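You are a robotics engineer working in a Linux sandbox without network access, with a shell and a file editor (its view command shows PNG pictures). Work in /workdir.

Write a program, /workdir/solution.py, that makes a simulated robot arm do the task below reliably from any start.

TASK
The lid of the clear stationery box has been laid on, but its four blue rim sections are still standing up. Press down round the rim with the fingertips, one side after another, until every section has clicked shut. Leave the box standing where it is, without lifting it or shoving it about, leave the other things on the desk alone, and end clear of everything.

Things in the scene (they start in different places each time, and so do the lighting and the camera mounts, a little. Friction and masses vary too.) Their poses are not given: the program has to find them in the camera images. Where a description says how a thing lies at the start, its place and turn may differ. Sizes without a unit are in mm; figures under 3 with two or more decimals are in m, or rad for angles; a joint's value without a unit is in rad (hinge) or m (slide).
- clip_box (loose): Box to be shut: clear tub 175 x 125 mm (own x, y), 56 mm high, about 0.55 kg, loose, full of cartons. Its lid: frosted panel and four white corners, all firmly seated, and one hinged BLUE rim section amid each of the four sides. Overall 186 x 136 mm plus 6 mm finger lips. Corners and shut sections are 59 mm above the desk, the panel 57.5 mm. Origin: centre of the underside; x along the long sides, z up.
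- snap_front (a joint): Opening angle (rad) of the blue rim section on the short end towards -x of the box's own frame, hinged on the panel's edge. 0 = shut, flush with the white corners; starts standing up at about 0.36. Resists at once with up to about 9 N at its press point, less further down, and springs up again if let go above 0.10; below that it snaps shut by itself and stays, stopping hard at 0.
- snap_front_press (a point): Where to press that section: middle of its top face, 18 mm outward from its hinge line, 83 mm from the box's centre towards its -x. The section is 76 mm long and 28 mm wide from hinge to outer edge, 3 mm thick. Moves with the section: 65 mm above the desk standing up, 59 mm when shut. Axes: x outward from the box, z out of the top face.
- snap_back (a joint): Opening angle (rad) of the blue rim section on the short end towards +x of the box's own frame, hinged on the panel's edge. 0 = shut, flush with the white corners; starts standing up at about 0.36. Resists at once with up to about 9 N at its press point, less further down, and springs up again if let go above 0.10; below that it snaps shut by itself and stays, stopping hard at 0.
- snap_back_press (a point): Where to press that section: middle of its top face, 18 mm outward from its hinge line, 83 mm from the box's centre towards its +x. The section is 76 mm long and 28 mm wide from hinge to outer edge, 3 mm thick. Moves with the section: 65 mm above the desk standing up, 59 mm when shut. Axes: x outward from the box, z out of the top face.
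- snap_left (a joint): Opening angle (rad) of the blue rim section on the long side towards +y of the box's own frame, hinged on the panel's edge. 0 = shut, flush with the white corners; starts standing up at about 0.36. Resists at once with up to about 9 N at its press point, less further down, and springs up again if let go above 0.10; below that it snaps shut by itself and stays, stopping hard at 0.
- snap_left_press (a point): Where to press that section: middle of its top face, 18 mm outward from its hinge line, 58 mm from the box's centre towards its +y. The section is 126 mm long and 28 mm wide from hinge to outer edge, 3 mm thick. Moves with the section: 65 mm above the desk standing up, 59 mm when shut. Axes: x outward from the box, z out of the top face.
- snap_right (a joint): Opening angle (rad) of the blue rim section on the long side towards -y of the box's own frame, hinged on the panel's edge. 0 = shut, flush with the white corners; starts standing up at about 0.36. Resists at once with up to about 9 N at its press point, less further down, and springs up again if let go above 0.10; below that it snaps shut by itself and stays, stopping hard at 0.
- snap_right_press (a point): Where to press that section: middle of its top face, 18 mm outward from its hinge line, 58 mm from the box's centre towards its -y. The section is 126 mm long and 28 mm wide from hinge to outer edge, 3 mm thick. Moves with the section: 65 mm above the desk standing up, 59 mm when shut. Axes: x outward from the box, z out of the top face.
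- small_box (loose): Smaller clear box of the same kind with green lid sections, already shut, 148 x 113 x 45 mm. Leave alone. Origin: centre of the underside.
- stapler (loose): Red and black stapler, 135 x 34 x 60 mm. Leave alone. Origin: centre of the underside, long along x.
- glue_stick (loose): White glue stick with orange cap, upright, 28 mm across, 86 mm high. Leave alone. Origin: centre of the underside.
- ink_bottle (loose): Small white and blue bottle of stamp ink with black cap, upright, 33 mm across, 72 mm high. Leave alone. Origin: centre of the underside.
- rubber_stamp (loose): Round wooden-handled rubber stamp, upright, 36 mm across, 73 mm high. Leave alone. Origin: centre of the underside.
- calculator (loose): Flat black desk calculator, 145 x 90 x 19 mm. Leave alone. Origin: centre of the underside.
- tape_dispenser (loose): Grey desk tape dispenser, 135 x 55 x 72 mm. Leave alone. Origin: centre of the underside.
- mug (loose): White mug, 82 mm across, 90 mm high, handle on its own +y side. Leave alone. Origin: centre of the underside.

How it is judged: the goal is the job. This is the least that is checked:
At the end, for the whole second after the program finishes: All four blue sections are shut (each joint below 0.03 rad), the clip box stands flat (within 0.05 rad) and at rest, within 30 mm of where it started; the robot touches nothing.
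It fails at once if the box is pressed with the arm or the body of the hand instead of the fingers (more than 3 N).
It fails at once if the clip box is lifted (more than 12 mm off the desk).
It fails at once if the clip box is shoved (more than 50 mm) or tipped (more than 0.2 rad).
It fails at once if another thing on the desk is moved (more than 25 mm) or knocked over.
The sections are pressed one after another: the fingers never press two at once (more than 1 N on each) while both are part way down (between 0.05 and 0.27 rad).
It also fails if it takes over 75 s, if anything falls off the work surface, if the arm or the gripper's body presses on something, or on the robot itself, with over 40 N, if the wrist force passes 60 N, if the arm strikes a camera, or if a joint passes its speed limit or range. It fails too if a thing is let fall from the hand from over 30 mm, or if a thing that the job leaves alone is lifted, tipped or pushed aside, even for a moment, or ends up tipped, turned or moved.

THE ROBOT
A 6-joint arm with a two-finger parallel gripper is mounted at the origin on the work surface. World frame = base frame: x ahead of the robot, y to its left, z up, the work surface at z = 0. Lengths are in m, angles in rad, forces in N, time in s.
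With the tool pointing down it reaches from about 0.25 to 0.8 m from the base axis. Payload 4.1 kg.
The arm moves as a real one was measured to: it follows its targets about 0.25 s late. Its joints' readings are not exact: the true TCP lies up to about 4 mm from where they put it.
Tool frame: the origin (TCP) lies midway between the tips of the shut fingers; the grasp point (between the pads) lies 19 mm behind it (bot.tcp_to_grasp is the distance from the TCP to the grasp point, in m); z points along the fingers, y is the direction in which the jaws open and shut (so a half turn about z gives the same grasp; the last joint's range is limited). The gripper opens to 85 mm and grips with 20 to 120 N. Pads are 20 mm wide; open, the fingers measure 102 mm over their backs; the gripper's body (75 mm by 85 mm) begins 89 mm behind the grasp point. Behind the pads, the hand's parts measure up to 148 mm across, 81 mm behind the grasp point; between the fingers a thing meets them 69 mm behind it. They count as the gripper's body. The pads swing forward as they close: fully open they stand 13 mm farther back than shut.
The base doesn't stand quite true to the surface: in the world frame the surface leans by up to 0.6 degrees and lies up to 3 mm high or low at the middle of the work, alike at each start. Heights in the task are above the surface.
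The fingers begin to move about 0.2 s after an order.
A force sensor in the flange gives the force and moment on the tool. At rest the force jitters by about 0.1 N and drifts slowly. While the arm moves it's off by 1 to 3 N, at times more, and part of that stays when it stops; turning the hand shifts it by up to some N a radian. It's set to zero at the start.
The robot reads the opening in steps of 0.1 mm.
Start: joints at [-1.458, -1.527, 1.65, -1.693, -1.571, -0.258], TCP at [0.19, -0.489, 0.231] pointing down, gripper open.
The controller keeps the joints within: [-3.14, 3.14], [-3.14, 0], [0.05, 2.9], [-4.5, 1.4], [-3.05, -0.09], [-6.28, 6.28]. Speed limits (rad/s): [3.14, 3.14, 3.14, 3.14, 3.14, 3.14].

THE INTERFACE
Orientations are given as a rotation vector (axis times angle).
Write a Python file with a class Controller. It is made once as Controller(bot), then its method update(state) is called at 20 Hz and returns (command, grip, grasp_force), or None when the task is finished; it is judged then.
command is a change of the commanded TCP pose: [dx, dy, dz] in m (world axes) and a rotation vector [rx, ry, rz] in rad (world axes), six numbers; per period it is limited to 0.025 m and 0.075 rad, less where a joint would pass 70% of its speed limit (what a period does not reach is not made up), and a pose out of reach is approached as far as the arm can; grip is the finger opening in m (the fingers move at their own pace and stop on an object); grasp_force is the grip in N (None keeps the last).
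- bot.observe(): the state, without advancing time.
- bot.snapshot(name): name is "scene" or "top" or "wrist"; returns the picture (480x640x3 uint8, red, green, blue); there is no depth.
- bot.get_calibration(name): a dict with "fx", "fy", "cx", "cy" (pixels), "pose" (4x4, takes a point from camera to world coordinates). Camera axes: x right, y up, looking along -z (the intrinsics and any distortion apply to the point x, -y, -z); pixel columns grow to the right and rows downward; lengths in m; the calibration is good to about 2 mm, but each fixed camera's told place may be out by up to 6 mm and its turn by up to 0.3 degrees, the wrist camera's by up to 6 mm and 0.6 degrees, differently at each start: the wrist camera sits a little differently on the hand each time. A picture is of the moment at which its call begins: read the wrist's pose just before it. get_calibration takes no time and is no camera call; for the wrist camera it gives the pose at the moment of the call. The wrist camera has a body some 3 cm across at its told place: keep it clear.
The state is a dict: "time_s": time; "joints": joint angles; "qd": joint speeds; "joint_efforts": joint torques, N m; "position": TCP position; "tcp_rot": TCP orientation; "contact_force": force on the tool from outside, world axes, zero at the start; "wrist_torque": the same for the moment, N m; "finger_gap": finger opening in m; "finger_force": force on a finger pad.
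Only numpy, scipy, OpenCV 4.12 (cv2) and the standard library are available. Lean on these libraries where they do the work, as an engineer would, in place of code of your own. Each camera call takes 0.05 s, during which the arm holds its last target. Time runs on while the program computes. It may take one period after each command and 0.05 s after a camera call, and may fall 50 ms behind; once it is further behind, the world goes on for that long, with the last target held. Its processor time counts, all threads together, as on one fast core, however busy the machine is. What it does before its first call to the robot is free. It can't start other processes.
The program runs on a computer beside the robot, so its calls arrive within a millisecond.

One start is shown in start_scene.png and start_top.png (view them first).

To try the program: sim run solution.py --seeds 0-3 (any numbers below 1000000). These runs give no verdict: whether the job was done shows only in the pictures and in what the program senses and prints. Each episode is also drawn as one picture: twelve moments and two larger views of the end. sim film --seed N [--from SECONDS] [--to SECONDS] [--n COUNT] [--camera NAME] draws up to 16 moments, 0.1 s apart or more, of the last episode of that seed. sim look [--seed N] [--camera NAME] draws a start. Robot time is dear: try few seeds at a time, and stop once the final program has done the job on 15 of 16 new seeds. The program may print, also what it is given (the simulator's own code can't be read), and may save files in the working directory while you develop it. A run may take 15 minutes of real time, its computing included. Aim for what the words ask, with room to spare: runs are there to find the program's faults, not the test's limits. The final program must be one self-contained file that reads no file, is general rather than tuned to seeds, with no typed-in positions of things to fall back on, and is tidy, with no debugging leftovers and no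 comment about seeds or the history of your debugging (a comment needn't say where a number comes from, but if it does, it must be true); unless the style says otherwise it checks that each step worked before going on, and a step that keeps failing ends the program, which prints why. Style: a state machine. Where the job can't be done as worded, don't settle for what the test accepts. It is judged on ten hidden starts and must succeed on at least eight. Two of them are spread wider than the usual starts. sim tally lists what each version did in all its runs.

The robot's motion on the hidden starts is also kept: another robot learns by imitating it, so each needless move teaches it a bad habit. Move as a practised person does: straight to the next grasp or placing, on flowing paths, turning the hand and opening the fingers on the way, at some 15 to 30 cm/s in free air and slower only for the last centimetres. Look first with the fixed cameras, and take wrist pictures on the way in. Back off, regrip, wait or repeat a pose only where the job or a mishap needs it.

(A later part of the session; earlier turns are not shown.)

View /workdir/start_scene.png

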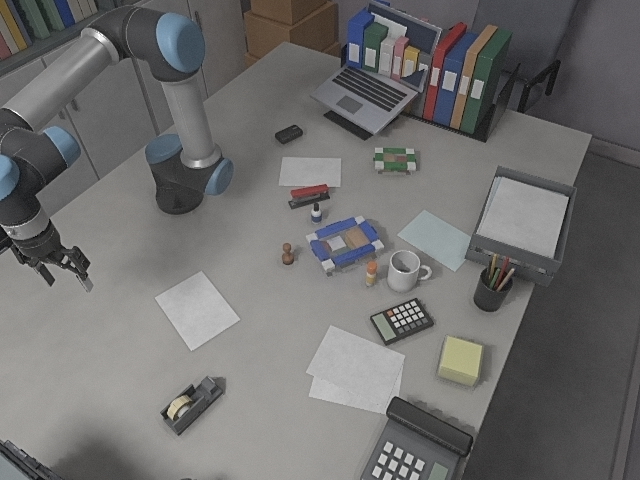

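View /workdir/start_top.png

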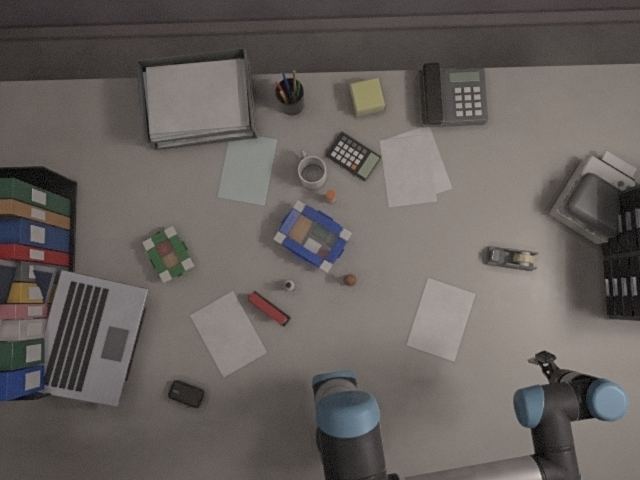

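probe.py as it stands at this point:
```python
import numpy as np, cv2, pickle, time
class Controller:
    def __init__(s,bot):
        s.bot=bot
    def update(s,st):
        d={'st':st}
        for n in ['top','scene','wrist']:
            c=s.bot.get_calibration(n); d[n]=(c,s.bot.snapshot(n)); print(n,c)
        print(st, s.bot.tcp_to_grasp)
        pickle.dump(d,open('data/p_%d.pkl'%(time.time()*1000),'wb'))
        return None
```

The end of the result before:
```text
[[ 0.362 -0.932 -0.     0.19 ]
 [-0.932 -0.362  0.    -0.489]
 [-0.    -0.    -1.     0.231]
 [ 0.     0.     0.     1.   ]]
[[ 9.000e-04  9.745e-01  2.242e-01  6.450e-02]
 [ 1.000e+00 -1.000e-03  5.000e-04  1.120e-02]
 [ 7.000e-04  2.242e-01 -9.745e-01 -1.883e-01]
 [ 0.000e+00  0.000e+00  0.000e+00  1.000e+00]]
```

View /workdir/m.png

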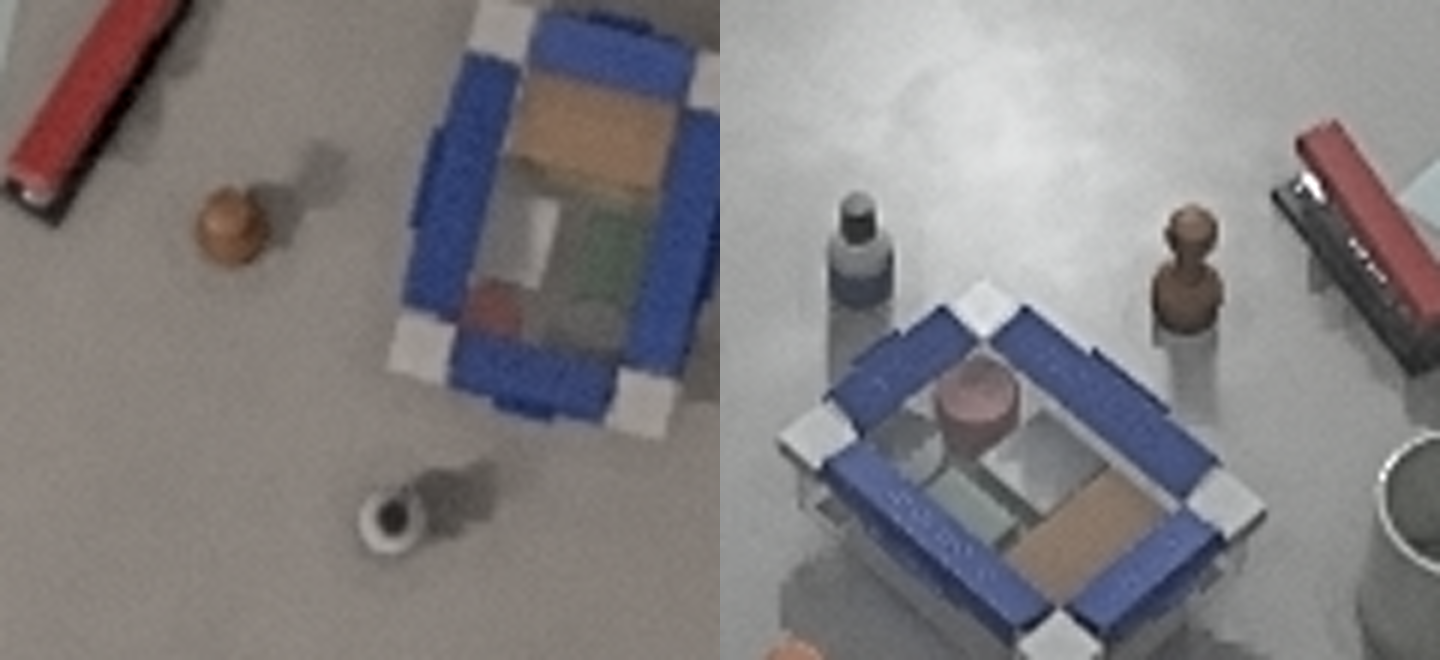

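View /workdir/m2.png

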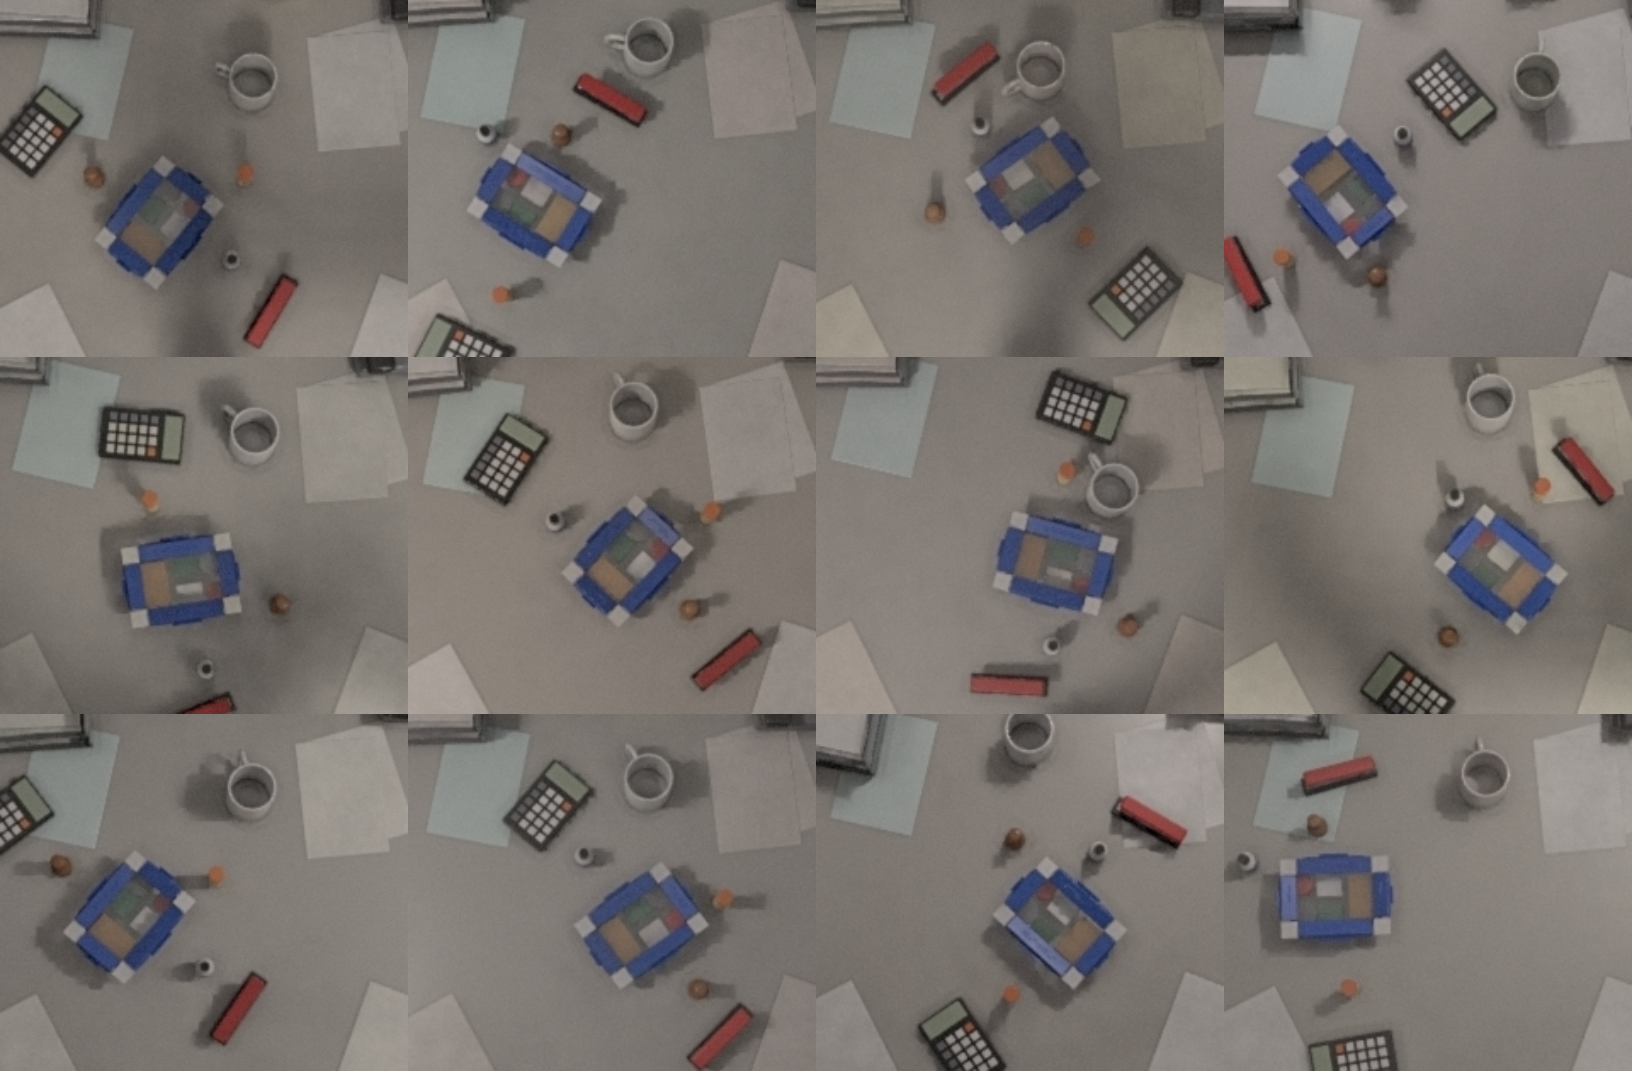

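```bash
cd /workdir; cat > probe2.py <<'E'
import numpy as np, cv2, pickle, time
from scipy.spatial.transform import Rotation as R
def back(c,uv,z):
    d=np.c_[(uv[:,0]-c['cx'])/c['fx'],-(uv[:,1]-c['cy'])/c['fy'],-np.ones(len(uv))]@c['pose'][:3,:3].T
    o=c['pose'][:3,3]; return o+d*((z-o[2])/d[:,2:])
def find(img,c):
    m=cv2.inRange(cv2.cvtColor(img,cv2.COLOR_RGB2HSV),(106,80,40),(125,255,255))
    n,lab,st,_=cv2.connectedComponentsWithStats(cv2.dilate(m,np.ones((5,5),np.uint8)))
    best=None
    for i in range(1,n):
        if st[i,4]<300: continue
        v,u=np.nonzero((lab==i)&(m>0)); p=back(c,np.c_[u,v],.063)[:,:2]
        (x,y),(w,h),a=cv2.minAreaRect(p.astype(np.float32)); a=np.radians(a)
        if w<h: w,h,a=h,w,a+np.pi/2
        ev,V=np.linalg.eigh(np.cov(p.T)); a=np.arctan2(V[1,1],V[0,1])
        e=abs(np.sqrt(ev[1])-.055)+abs(np.sqrt(ev[0])-.046)
        if best is None or e<best[0]: best=(e,x,y,a)
    return best
class Controller:
    def __init__(s,bot):
        s.bot=bot; s.g=None; s.d={'log':[],'pics':[]}
    def pic(s,n,tag):
        st=s.bot.observe(); c=s.bot.get_calibration(n); im=s.bot.snapshot(n); s.d['pics'].append((n,tag,c,im,st)); return im,c
    def go(s,P,T,yaw=None,pics=0):
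        p0=s.p.copy(); y0=s.y; N=int(T/.05); P=[p0]+P
        for k in range(1,N+1):
            t=k/N; u=t*t*(3-2*t)
            p=(1-u)**3*P[0]+3*u*(1-u)**2*P[1]+3*u*u*(1-u)*P[2]+u**3*P[3]
            v=min(t/.7,1); v=v*v*(3-2*v)
            if pics and t>.45 and k%pics==0: s.pic('wrist','in')
            yield p,(y0 if yaw is None else y0+(yaw-y0)*v)
    def run(s):
        e,x,y,a=find(*s.pic('top','start')); s.pic('scene','start'); print(e,x,y,a)
        c=np.array([x,y,0]); Z=np.array([0,0,1.])
        pts=[c+r*np.array([np.cos(a+k*np.pi/2),np.sin(a+k*np.pi/2),0]) for k,r in enumerate([.081,.056]*2)]
        k0=int(np.argmin([np.linalg.norm(p-s.p) for p in pts]))
        rad=np.arctan2(y,x); yaw=rad+(a-rad+np.pi/4)%(np.pi/2)-np.pi/4
        for j in range(4):
            q=pts[(k0+j)%4]
            if j==0: yield from s.go([s.p+(q+.23*Z-s.p)*.5,q+.23*Z,q+.085*Z],3.5,yaw,5)
            else: yield from s.go([s.p+.045*Z,q+.11*Z,q+.085*Z],1.2)
            for _ in range(8): yield s.p,s.y
            s.pic('wrist','hover')
            f0=s.st['contact_force'][2]
            v=[.008,.008,.015,.015][j]
            while s.st['contact_force'][2]-f0<12 and s.p[2]>.048: yield s.p-Z*v*.05,s.y
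            yield s.p+Z*.004,s.y
        yield from s.go([s.p+.04*Z,s.p+.08*Z,s.p+.12*Z],1.)
        for _ in range(8): yield s.p,s.y
        for n in ('wrist','top','scene'): s.pic(n,'end')
    def update(s,st):
        s.st=st
        if s.g is None:
            s.p=st['position'].copy(); M=R.from_rotvec(st['tcp_rot']).as_matrix(); s.y=np.arctan2(M[1,0],M[0,0]); s.g=s.run()
        try: p,y=next(s.g)
        except StopIteration:
            pickle.dump(s.d,open('data/q_%d.pkl'%(time.time()*1000),'wb')); return None
        cmd=np.r_[p-s.p,0,0,y-s.y]; s.p=p.copy(); s.y=y
        s.d['log'].append((st,p.copy()))
        return cmd,0.,40.
E
sim run probe2.py --seeds 1; python3 -c "import matplotlib; print('mpl')"
```

```text
seed 1: ran (22.15 s)
  peaks (forces smoothed over 0.04 s; joint_speed as a share of its limit): {'wrist_N': 23.15, 'joint_speed': 0.32}
  printed:
    0.0012167646589823222 0.5460535883903503 0.20430341362953186 2.3713208950507516
seed 1 drawn, picture: /workdir/pics/film_2_1.png
1 run
Traceback (most recent call last):
  File "<string>", line 1, in <module>
    import matplotlib; print('mpl')
    ^^^^^^^^^^^^^^^^^
ModuleNotFoundError: No module named 'matplotlib'
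```

View /workdir/pics/film_2_1.png

```bash
cd /workdir; python3 -c "
import cv2,numpy as np,pickle,glob
np.set_printoptions(suppress=True,precision=1,linewidth=200)
d=pickle.load(open(glob.glob('data/q_*')[0],'rb'))
for st,p in d['log']:
    if st['position'][2]<.074: print('%.2f cmd %.1f'%(st['time_s'],p[2]*1e3),st['position']*1e3,st['contact_force'],'%.1f'%(st['finger_gap']*1e3))
a=[p[3][:,:,::-1] for p in d['pics'] if p[0]=='wrist'];print(len(a))
for p in d['pics']: print(p[0],p[1],p[4]['time_s'],p[4]['position']*1e3)
a=[a[i] for i in (1,2,3,4,5,7,9,11,-1)]
cv2.imwrite('m.png',np.vstack([np.hstack(a[i:i+3]) for i in (0,3,6)]))
"
```

View /workdir/m.png

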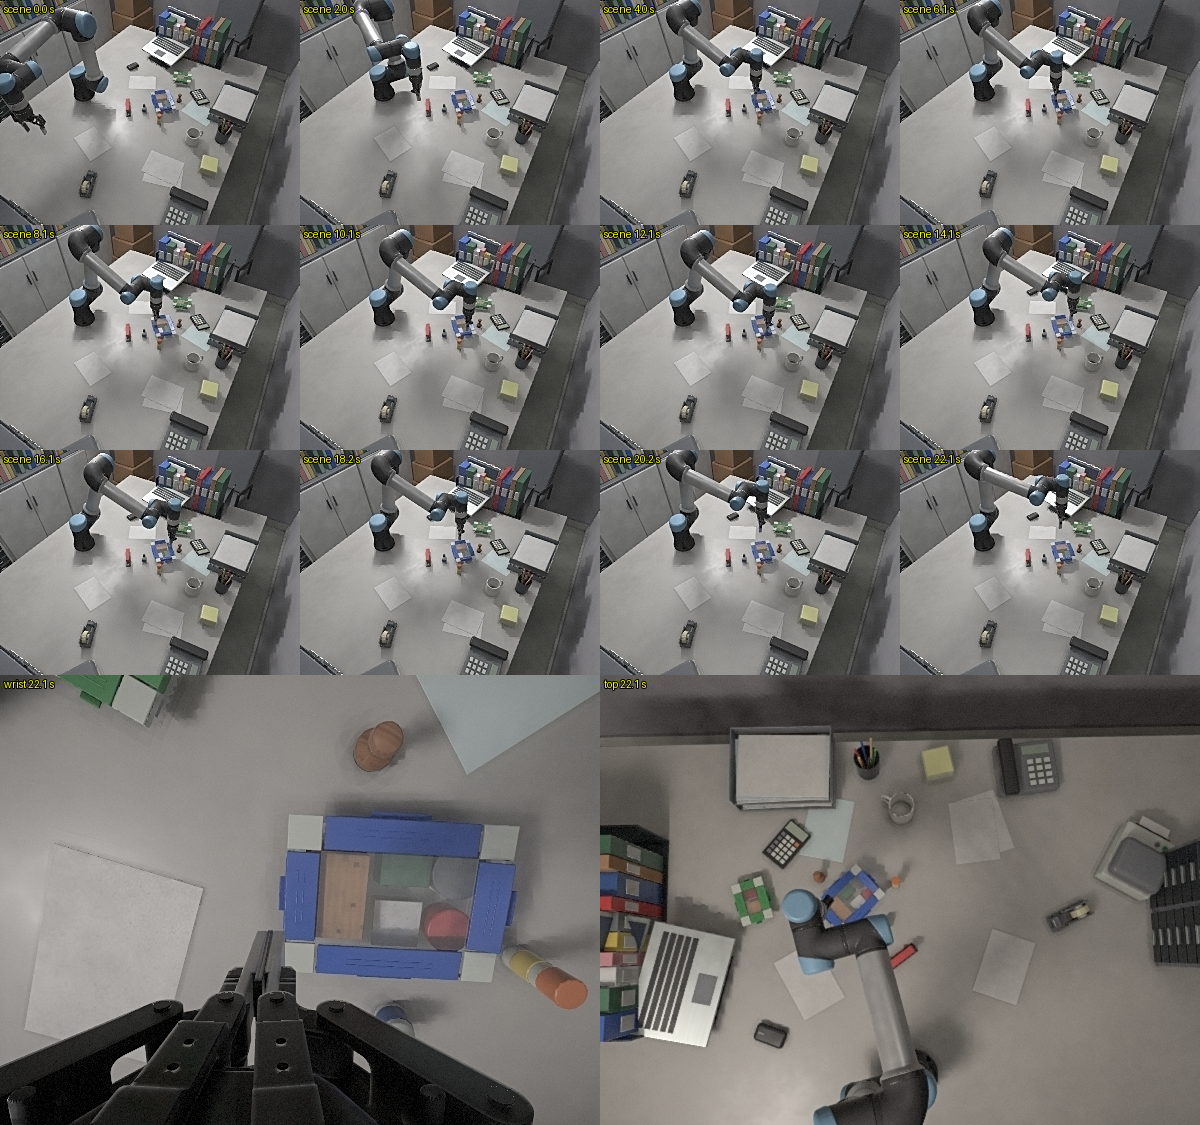

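```text
6.10 cmd 71.4 [507.1 164.1  73.7] [-1.1 11.2  0.7] 0.0
6.15 cmd 71.0 [507.1 164.1  73.3] [-1.  11.1  0.3] 0.0
6.20 cmd 70.6 [507.1 164.1  72.9] [-1.4 11.4  0.5] 0.0
6.25 cmd 70.2 [507.1 164.1  72.5] [-1.2 11.4  0.7] 0.0
6.30 cmd 69.8 [507.1 164.1  72.1] [-1.2 11.1  0. ] 0.0
6.35 cmd 69.4 [507.1 164.1  71.7] [-1.5 10.9 -0.2] 0.0
6.40 cmd 69.0 [507.1 164.1  71.3] [-1.4 11.2  0.6] 0.0
6.45 cmd 68.6 [507.1 164.1  70.9] [-1.1 11.1  0.2] 0.0
6.50 cmd 68.2 [507.1 164.1  70.5] [-0.8 10.7  0.4] 0.0
6.55 cmd 67.8 [507.1 164.1  70.1] [-0.7 11.3  0.9] 0.0
6.60 cmd 67.4 [507.1 164.1  69.7] [-0.6 11.2  0.6] 0.0
6.65 cmd 67.0 [507.1 164.1  69.3] [-0.7 11.   0.9] 0.0
6.70 cmd 66.6 [507.1 164.1  68.9] [-1.2 10.5  1.2] 0.0
6.75 cmd 66.2 [507.1 164.1  68.6] [-2.2 10.5  5.3] -0.0
6.80 cmd 65.8 [507.2 164.   68.4] [-3.5 10.3  8.6] -0.0
6.85 cmd 65.4 [507.3 164.   68.2] [-4.1 10.3 12. ] -0.0
6.90 cmd 65.0 [507.4 164.   67.9] [-3.7  9.8 11.2] -0.0
6.95 cmd 64.6 [507.4 164.   67.6] [-3.4  9.9 10.3] -0.0
7.00 cmd 64.2 [507.4 164.   67.1] [-2.6  9.5  9.2] -0.0
7.05 cmd 63.8 [507.4 163.9  66.7] [-1.9  9.   7.6] -0.0
7.10 cmd 63.4 [507.3 163.9  66.2] [-2.4  9.1  6.9] -0.0
7.15 cmd 63.0 [507.3 163.9  65.7] [-2.3  9.5  6.3] -0.0
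7.20 cmd 62.6 [507.3 163.9  65.3] [-2.4  9.1  5.1] -0.0
7.25 cmd 62.2 [507.2 164.   64.8] [-2.3  9.2  4.3] -0.0
7.30 cmd 61.8 [507.2 164.   64.4] [-2.1  9.1  3.3] -0.0
7.35 cmd 61.4 [507.1 164.   63.9] [-2.2  9.1  3. ] -0.0
7.40 cmd 61.0 [507.1 164.   63.5] [-1.4  9.3  2.3] -0.0
7.45 cmd 60.6 [507.1 164.   63. ] [-1.1 10.1  1.6] 0.0
7.50 cmd 60.2 [507.1 164.   62.6] [-1.1 10.8  1.1] 0.0
7.55 cmd 59.8 [507.1 164.1  62.1] [-1.2 10.7  0.4] 0.0
7.60 cmd 59.4 [507.1 164.1  61.7] [-0.9 11.   0.6] 0.0
7.65 cmd 59.0 [507.2 164.1  61.5] [-4.1  9.9  9. ] -0.0
7.70 cmd 63.0 [507.3 164.1  61.4] [-4.1  9.9 12.4] -0.0
7.75 cmd 63.7 [507.5 164.1  61.2] [-5.1  9.4 17.2] -0.0
7.80 cmd 65.8 [507.6 164.1  61.3] [-4.9 10.  16.4] -0.0
7.85 cmd 69.0 [507.5 164.1  61.5] [-1.2 11.1  5.8] -0.0
7.90 cmd 73.0 [507.3 164.1  61.8] [-0.6 10.8  0.1] 0.0
7.95 cmd 77.5 [507.1 164.1  62.6] [-0.  10.6  0.3] 0.0
8.00 cmd 82.2 [507.2 164.   64.1] [-0.7 11.   0.4] 0.0
8.05 cmd 86.7 [507.6 164.   66.2] [-1.6 11.7 -0.7] 0.0
8.10 cmd 91.0 [508.4 163.9  69. ] [-1.5 11.1  0.1] 0.0
8.15 cmd 94.6 [509.9 163.7  72.2] [-0.7 10.8 -0.1] 0.0
11.00 cmd 71.4 [604.2 147.9  73.7] [-0.3 10.6  0.3] 0.0
11.05 cmd 71.0 [604.2 147.9  73.3] [-0.4 11.3  0.4] 0.0
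11.10 cmd 70.6 [604.2 147.9  72.9] [-0.4 11.1  0.4] 0.0
11.15 cmd 70.2 [604.2 147.9  72.5] [-0.2 11.  -0.3] 0.0
11.20 cmd 69.8 [604.2 147.9  72.1] [-0.3 10.9  0.4] 0.0
11.25 cmd 69.4 [604.2 147.9  71.7] [-0.4 10.8  0.3] 0.0
11.30 cmd 69.0 [604.2 147.9  71.3] [-0.7 10.8 -0. ] 0.0
11.35 cmd 68.6 [604.2 147.9  70.9] [-0.1 11.  -0. ] 0.0
11.40 cmd 68.2 [604.2 147.9  70.5] [-0.1 10.7  0.2] 0.0
11.45 cmd 67.8 [604.2 147.9  70.1] [-0.2 10.5  0.2] 0.0
11.50 cmd 67.4 [604.2 147.9  69.7] [-0.3 10.6  0.2] 0.0
11.55 cmd 67.0 [604.2 147.9  69.3] [-0.1 10.7  0.6] 0.0
11.60 cmd 66.6 [604.2 147.9  68.9] [-0.6 11.   0.3] 0.0
11.65 cmd 66.2 [604.2 147.9  68.5] [-0.3 10.5  0.2] 0.0
11.70 cmd 65.8 [604.2 147.9  68.1] [-0.7 10.4 -0.1] 0.0
11.75 cmd 65.4 [604.2 147.9  67.7] [-0.3 10.9  0.1] 0.0
11.80 cmd 65.0 [604.2 147.9  67.3] [-0.6 10.7 -0.1] 0.0
11.85 cmd 64.6 [604.2 147.9  66.9] [-0.8 10.3  0.6] 0.0
11.90 cmd 64.2 [604.2 147.9  66.5] [-0.7 10.8  0.5] 0.0
11.95 cmd 63.8 [604.2 147.9  66.2] [-0.4  9.8  1.8] 0.0
12.00 cmd 63.4 [604.3 147.8  65.9] [0.1 9.3 1.6] 0.0
12.05 cmd 63.0 [604.4 147.8  65.5] [-0.3  9.3  4.3] 0.0
12.10 cmd 62.6 [604.5 147.7  65.3] [-1.8  9.2  7.9] -0.0
12.15 cmd 62.2 [604.6 147.7  65.2] [-3.5  8.8 11.5] -0.0
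12.20 cmd 66.2 [604.7 147.7  65.1] [-3.9  9.3 14.5] -0.0
12.25 cmd 66.9 [604.9 147.7  64.9] [-4.7  9.3 18.3] -0.0
12.30 cmd 69.0 [604.9 147.8  64.9] [-4.9  9.6 18.2] -0.0
12.35 cmd 72.2 [604.8 147.8  65.2] [-2.7  9.6 11.1] -0.0
12.40 cmd 76.1 [604.6 147.9  65.5] [-0.4 10.2  4.1] -0.0
12.45 cmd 80.6 [604.3 148.   66.1] [-0.7 10.6  0.3] 0.0
12.50 cmd 85.1 [604.1 148.1  67.3] [-1.  11.   0.5] 0.0
12.55 cmd 89.5 [604.  148.5  69.4] [-0.1 10.7  0.5] 0.0
12.60 cmd 93.5 [603.9 149.3  72.1] [-0.8 11.1  0.2] 0.0
14.85 cmd 69.2 [585.1 244.5  73.6] [-0.7 11.3  0.8] 0.0
14.90 cmd 68.5 [585.1 244.5  72.8] [-0.7 11.2  0.2] 0.0
14.95 cmd 67.7 [585.1 244.5  72.1] [-1.1 11.   0.2] 0.0
15.00 cmd 67.0 [585.1 244.5  71.4] [ 0.1 11.1  1.5] -0.0
15.05 cmd 66.2 [585.2 244.6  70.7] [-0.5 11.7  1.2] -0.0
15.10 cmd 65.5 [585.2 244.6  70. ] [-0.3 10.8  4.8] -0.0
15.15 cmd 64.7 [585.4 244.7  69.6] [-2.3 10.6  9.1] -0.0
15.20 cmd 64.0 [585.5 244.8  69.1] [-1.2 11.7  8.2] -0.0
15.25 cmd 63.2 [585.6 244.9  68.4] [ 0.  13.3  7.5] -0.0
15.30 cmd 62.5 [585.7 244.9  67.7] [ 0.2 13.4  6.5] -0.0
15.35 cmd 61.7 [585.7 244.9  66.9] [ 1.2 12.3  5.9] -0.0
15.40 cmd 61.0 [585.6 244.8  66.1] [ 1.1 12.4  4.7] -0.0
15.45 cmd 60.2 [585.5 244.7  65.2] [ 0.6 11.8  3.6] -0.0
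15.50 cmd 59.5 [585.4 244.7  64.3] [ 0.9 11.6  2. ] -0.0
15.55 cmd 58.7 [585.3 244.6  63.4] [-0.3 11.2  0.8] -0.0
15.60 cmd 58.0 [585.1 244.5  62.4] [-1.  10.4 -0.2] 0.0
15.65 cmd 57.2 [585.1 244.5  61.7] [-3.4 10.   8.2] -0.0
15.70 cmd 61.2 [585.4 244.5  61.5] [-5.2  9.2 15. ] -0.0
15.75 cmd 62.0 [585.6 244.6  61.3] [-6.9  9.8 21.7] -0.0
15.80 cmd 64.1 [585.9 244.6  61.2] [-6.7  9.4 23.4] -0.0
15.85 cmd 67.3 [585.8 244.6  61.4] [-5.  10.1 18. ] -0.0
15.90 cmd 71.3 [585.7 244.6  61.6] [-2.  10.8  9.6] 0.0
15.95 cmd 75.8 [585.5 244.6  62. ] [-0.6 10.7  0.2] 0.0
16.00 cmd 80.6 [584.9 244.5  62.8] [-0.9 10.1 -0.5] 0.0
16.05 cmd 85.2 [584.4 244.6  64.7] [-1.  10.7 -0.7] 0.0
16.10 cmd 89.5 [583.6 244.7  67.4] [-0.8 10.  -0.7] 0.0
16.15 cmd 93.3 [582.2 244.9  70.6] [-0.3 10.8 -0.7] 0.0
18.35 cmd 69.2 [487.9 260.7  73.6] [-0.3 10.7  0.8] 0.0
18.40 cmd 68.5 [487.9 260.7  72.8] [-0.2 10.6  0.4] 0.0
18.45 cmd 67.7 [487.9 260.7  72.1] [-1.4 11.   0.6] 0.0
18.50 cmd 67.0 [487.9 260.7  71.3] [-1.2 10.8  0.8] 0.0
18.55 cmd 66.2 [487.9 260.7  70.6] [-1.6 11.4  1.5] -0.0
18.60 cmd 65.5 [487.9 260.8  69.9] [-1.5 11.5  1. ] -0.0
18.65 cmd 64.7 [487.9 260.8  69.2] [-2.7 11.3  6.9] -0.0
18.70 cmd 64.0 [488.1 260.9  68.8] [-3.1 11.6 10.2] -0.0
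18.75 cmd 63.2 [488.2 261.   68.2] [-2.8 12.1  9.2] -0.0
18.80 cmd 62.5 [488.2 261.1  67.4] [-2.2 12.6  7.3] -0.0
18.85 cmd 61.7 [488.1 261.1  66.6] [-1.5 12.9  6.5] -0.0
18.90 cmd 61.0 [488.1 261.   65.8] [-1.7 11.9  5.5] -0.0
18.95 cmd 60.2 [488.  261.   64.9] [-1.3 11.9  3.6] -0.0
19.00 cmd 59.5 [488.  261.   64.1] [-1.5 11.9  2.7] -0.0
19.05 cmd 58.7 [487.9 260.9  63.3] [-1.2 11.8  1.3] -0.0
19.10 cmd 58.0 [487.9 260.8  62.4] [-0.5 11.   0.3] -0.0
19.15 cmd 57.2 [487.9 260.7  61.6] [-0.8 10.1 -0.2] -0.0
19.20 cmd 56.5 [487.9 260.7  60.8] [-1.2 10.3  3.9] -0.0
19.25 cmd 60.5 [488.1 260.7  60.4] [-3.1  9.5 12.3] -0.0
19.30 cmd 61.4 [488.4 260.8  60.1] [-4.9  9.4 18.5] -0.0
19.35 cmd 63.9 [488.6 260.9  60. ] [-5.4  9.8 21.3] -0.0
19.40 cmd 67.8 [488.6 260.9  60.1] [-3.9  9.9 16.2] -0.0
19.45 cmd 73.0 [488.5 260.9  60.5] [-1.4 10.7  8.7] -0.0
19.50 cmd 79.2 [488.2 260.9  61.1] [-0.6 10.7  0. ] -0.0
19.55 cmd 86.4 [487.9 260.7  62.4] [-0.5 10.7 -1. ] 0.0
19.60 cmd 94.3 [487.8 260.7  64.8] [-0.9 10.6 -0.1] 0.0
19.65 cmd 102.7 [487.8 260.7  68.3] [-1.5 10.8 -0.4] 0.0
19.70 cmd 111.5 [487.9 260.7  72.7] [-1.8  9.7 -0.2] 0.0
13
top start 0.0 [ 190.2 -489.3  231.2]
scene start 0.05 [ 190.2 -489.3  231.2]
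wrist in 1.8 [ 364.5 -138.8  222.3]
wrist in 2.1 [406.2 -50.2 213. ]
wrist in 2.4 [441.   23.4 199.2]
wrist in 2.7 [468.6  81.8 180.3]
wrist in 3.0 [487.9 123.1 157.4]
wrist in 3.3 [499.6 147.9 132.9]
wrist in 3.6 [505.  159.6 110.1]
wrist in 3.9 [506.7 163.4  93.3]
wrist hover 4.4 [507.  164.1  85.2]
wrist hover 9.3 [603.8 147.9  85.4]
wrist hover 13.8 [585.1 244.2  85.4]
wrist hover 17.3 [488.2 260.7  85.4]
wrist end 20.7 [488.  260.7 179.5]
top end 20.75 [488.  260.7 179.8]
scene end 20.8 [488.  260.7 180. ]
```

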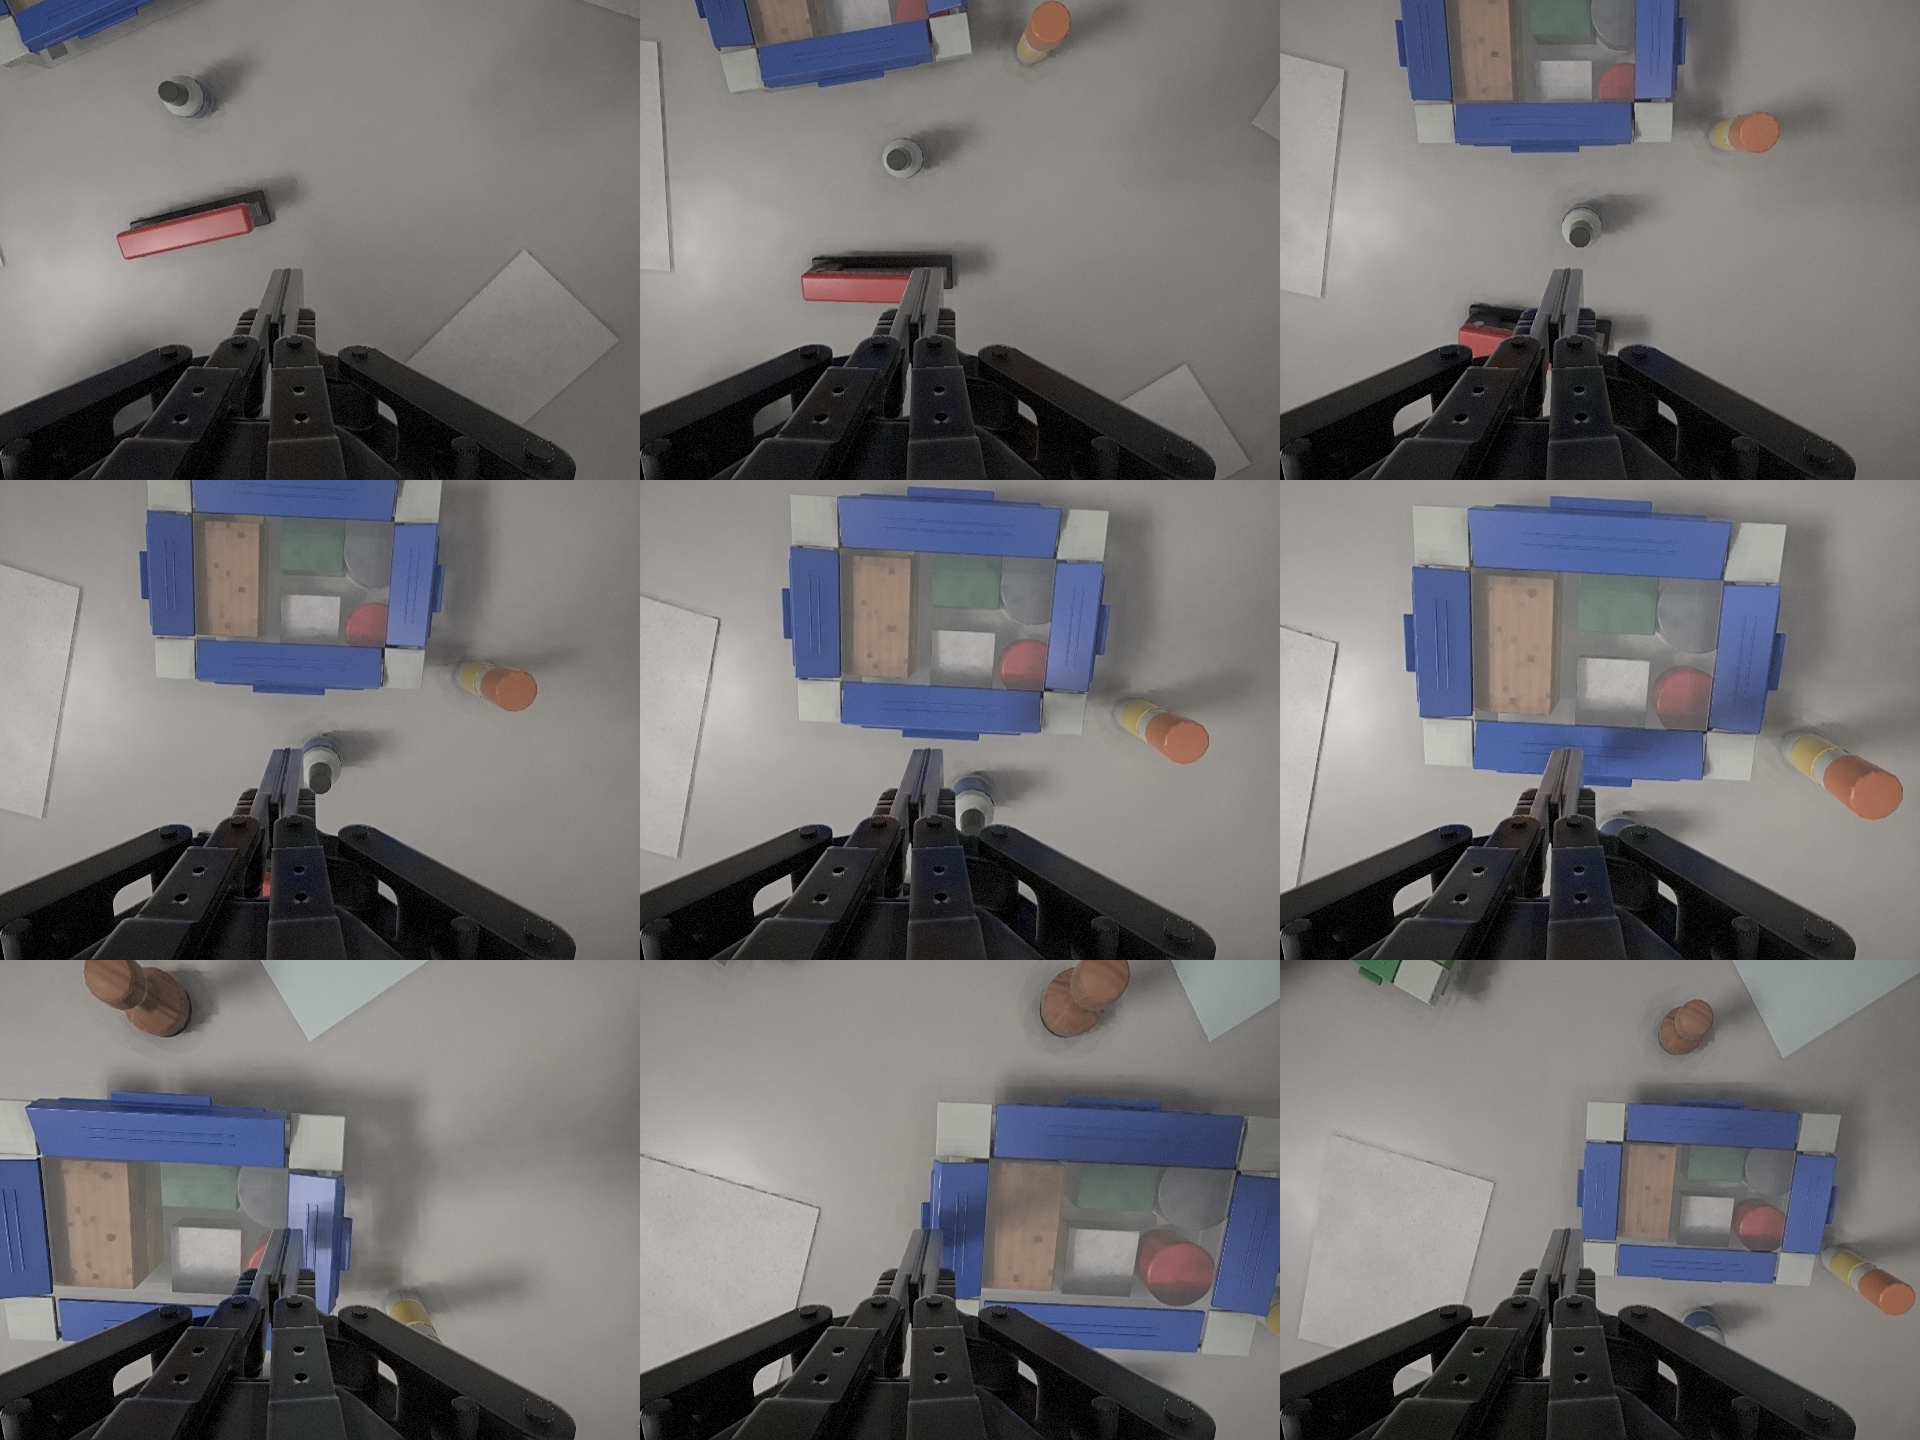

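```bash
cd /workdir; sed -i 's/; print(n,c)//; /print(st/d' probe.py; sim run probe.py --seeds 20-30 | grep -c ran; cat > t1.py <<'E'
import cv2,numpy as np,pickle,glob
from scipy.spatial.transform import Rotation as R
np.set_printoptions(suppress=True,precision=1,linewidth=200)
def proj(c,P):
    q=(P-c['pose'][:3,3])@c['pose'][:3,:3]; return np.c_[c['cx']-c['fx']*q[:,0]/q[:,2],c['cy']+c['fy']*q[:,1]/q[:,2]]
out=[]
for f in sorted(glob.glob('data/p_*')):
    d=pickle.load(open(f,'rb'));c,im=d['wrist']
    T=np.eye(4);T[:3,:3]=R.from_rotvec(d['st']['tcp_rot']).as_matrix();T[:3,3]=d['st']['position']
    M=np.linalg.inv(T)@c['pose'];print(M[:3,3]*1e3,R.from_matrix(M[:3,:3]).as_euler('xyz',True),c['fx'],c['cx'],c['cy'])
    uv=proj(c,np.array([[.011,-.0427,-.013],[.011,.0427,-.013]])@T[:3,:3].T+T[:3,3])
    a=cv2.resize(im[230:380,130:450,::-1],None,fx=2,fy=2)
    for u,v in uv: cv2.circle(a,(int((u-130)*2),int((v-230)*2)),3,(0,0,255),-1)
    out.append(a)
cv2.imwrite('m.png',np.vstack([np.hstack(out[i:i+3]) for i in (0,3,6,9)]))
E
python3 t1.py
```

View /workdir/m.png

```text
11
[  64.5   11.2 -188.3] [167.  -0.  90.] 408.8500414014822 319.54201956007586 234.77849966072745
[  64.5   11.2 -188.3] [167.  -0.  90.] 408.8500414014822 319.54201956007586 234.77849966072745
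[  64.5   11.2 -188.3] [167.  -0.  90.] 408.8500414014822 319.54201956007586 234.77849966072745
[  64.5   11.2 -188.3] [167.  -0.  90.] 408.8500414014822 319.54201956007586 234.77849966072745
[  64.5   11.2 -188.3] [167.  -0.  90.] 408.8500414014822 319.54201956007586 234.77849966072745
[  64.5   11.2 -188.3] [167.  -0.  90.] 408.8500414014822 319.54201956007586 234.77849966072745
[  64.5   11.2 -188.3] [167.  -0.  90.] 408.8500414014822 319.54201956007586 234.77849966072745
[  64.5   11.2 -188.3] [167.  -0.  90.] 408.8500414014822 319.54201956007586 234.77849966072745
[  64.5   11.2 -188.3] [167.  -0.  90.] 408.8500414014822 319.54201956007586 234.77849966072745
[  64.5   11.2 -188.3] [167.  -0.  90.] 408.8500414014822 319.54201956007586 234.77849966072745
[  64.5   11.2 -188.3] [167.  -0.  90.] 408.8500414014822 319.54201956007586 234.77849966072745
Traceback (most recent call last):
  File "/workdir/t1.py", line 15, in <module>
    cv2.imwrite('m.png',np.vstack([np.hstack(out[i:i+3]) for i in (0,3,6,9)]))
                        ~~~~~~~~~^^^^^^^^^^^^^^^^^^^^^^^^^^^^^^^^^^^^^^^^^^^^
ValueError: all the input array dimensions except for the concatenation axis must match exactly, but along dimension 1, the array at index 0 has size 1920 and the array at index 3 has size 1280
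```

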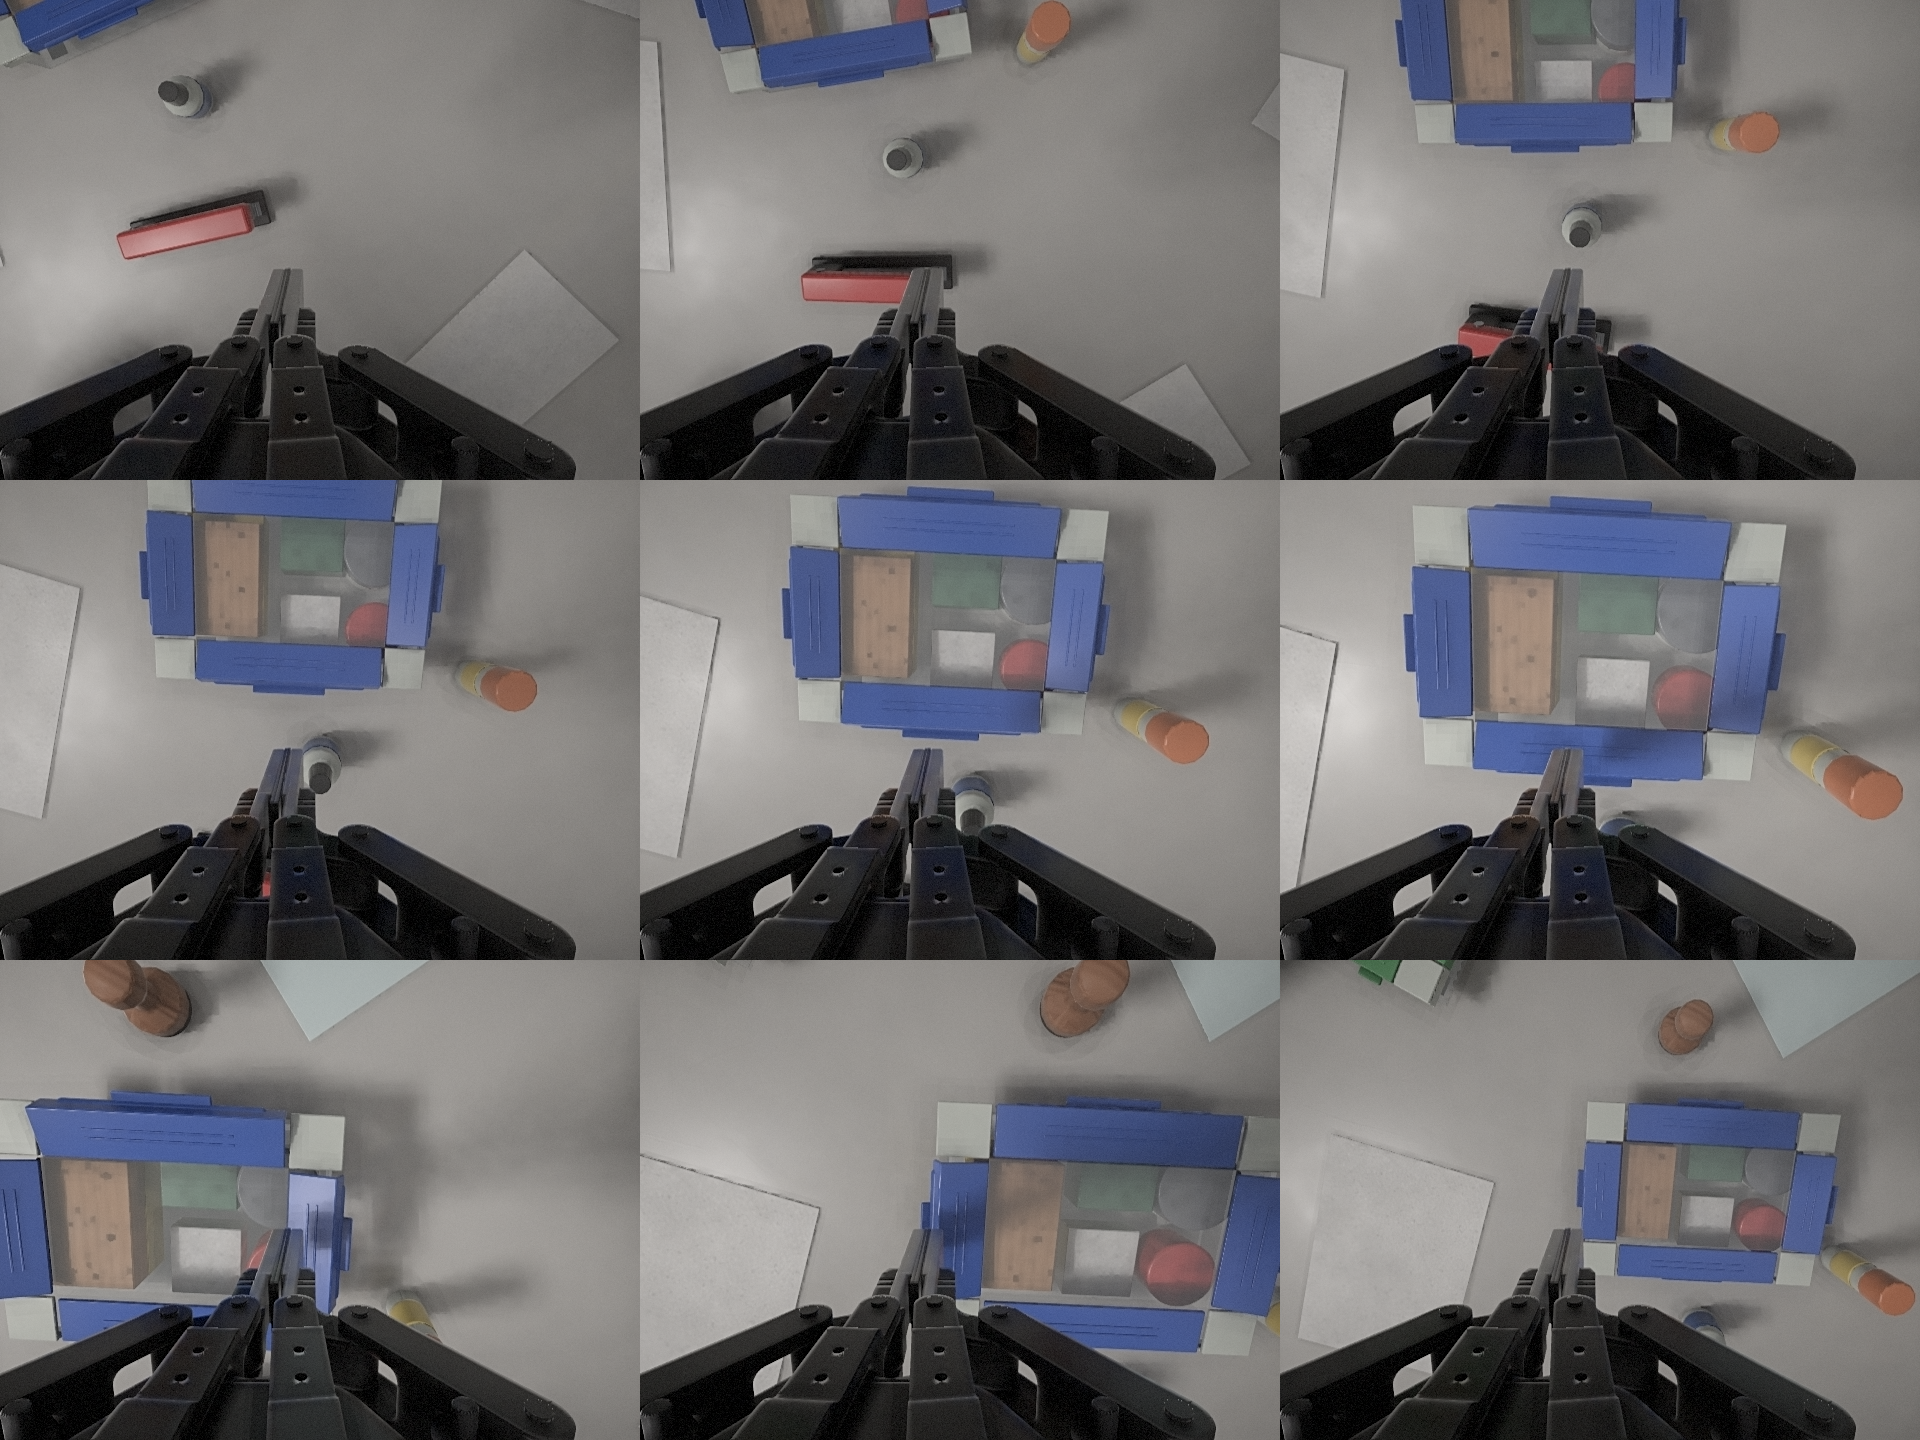

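```bash
cd /workdir; ls data; sed -i 's/^cv2.imwrite/out+=[out[0]*0]\ncv2.imwrite/' t1.py; python3 t1.py >/dev/null
```

View /workdir/m.png

```text
p_1799188468723.pkl
p_1799188625088.pkl
p_1799188625105.pkl
p_1799188625119.pkl
p_1799188625126.pkl
p_1799188629297.pkl
p_1799188629469.pkl
p_1799188629528.pkl
p_1799188632919.pkl
p_1799188632959.pkl
p_1799188633231.pkl
q_1799188572252.pkl
```

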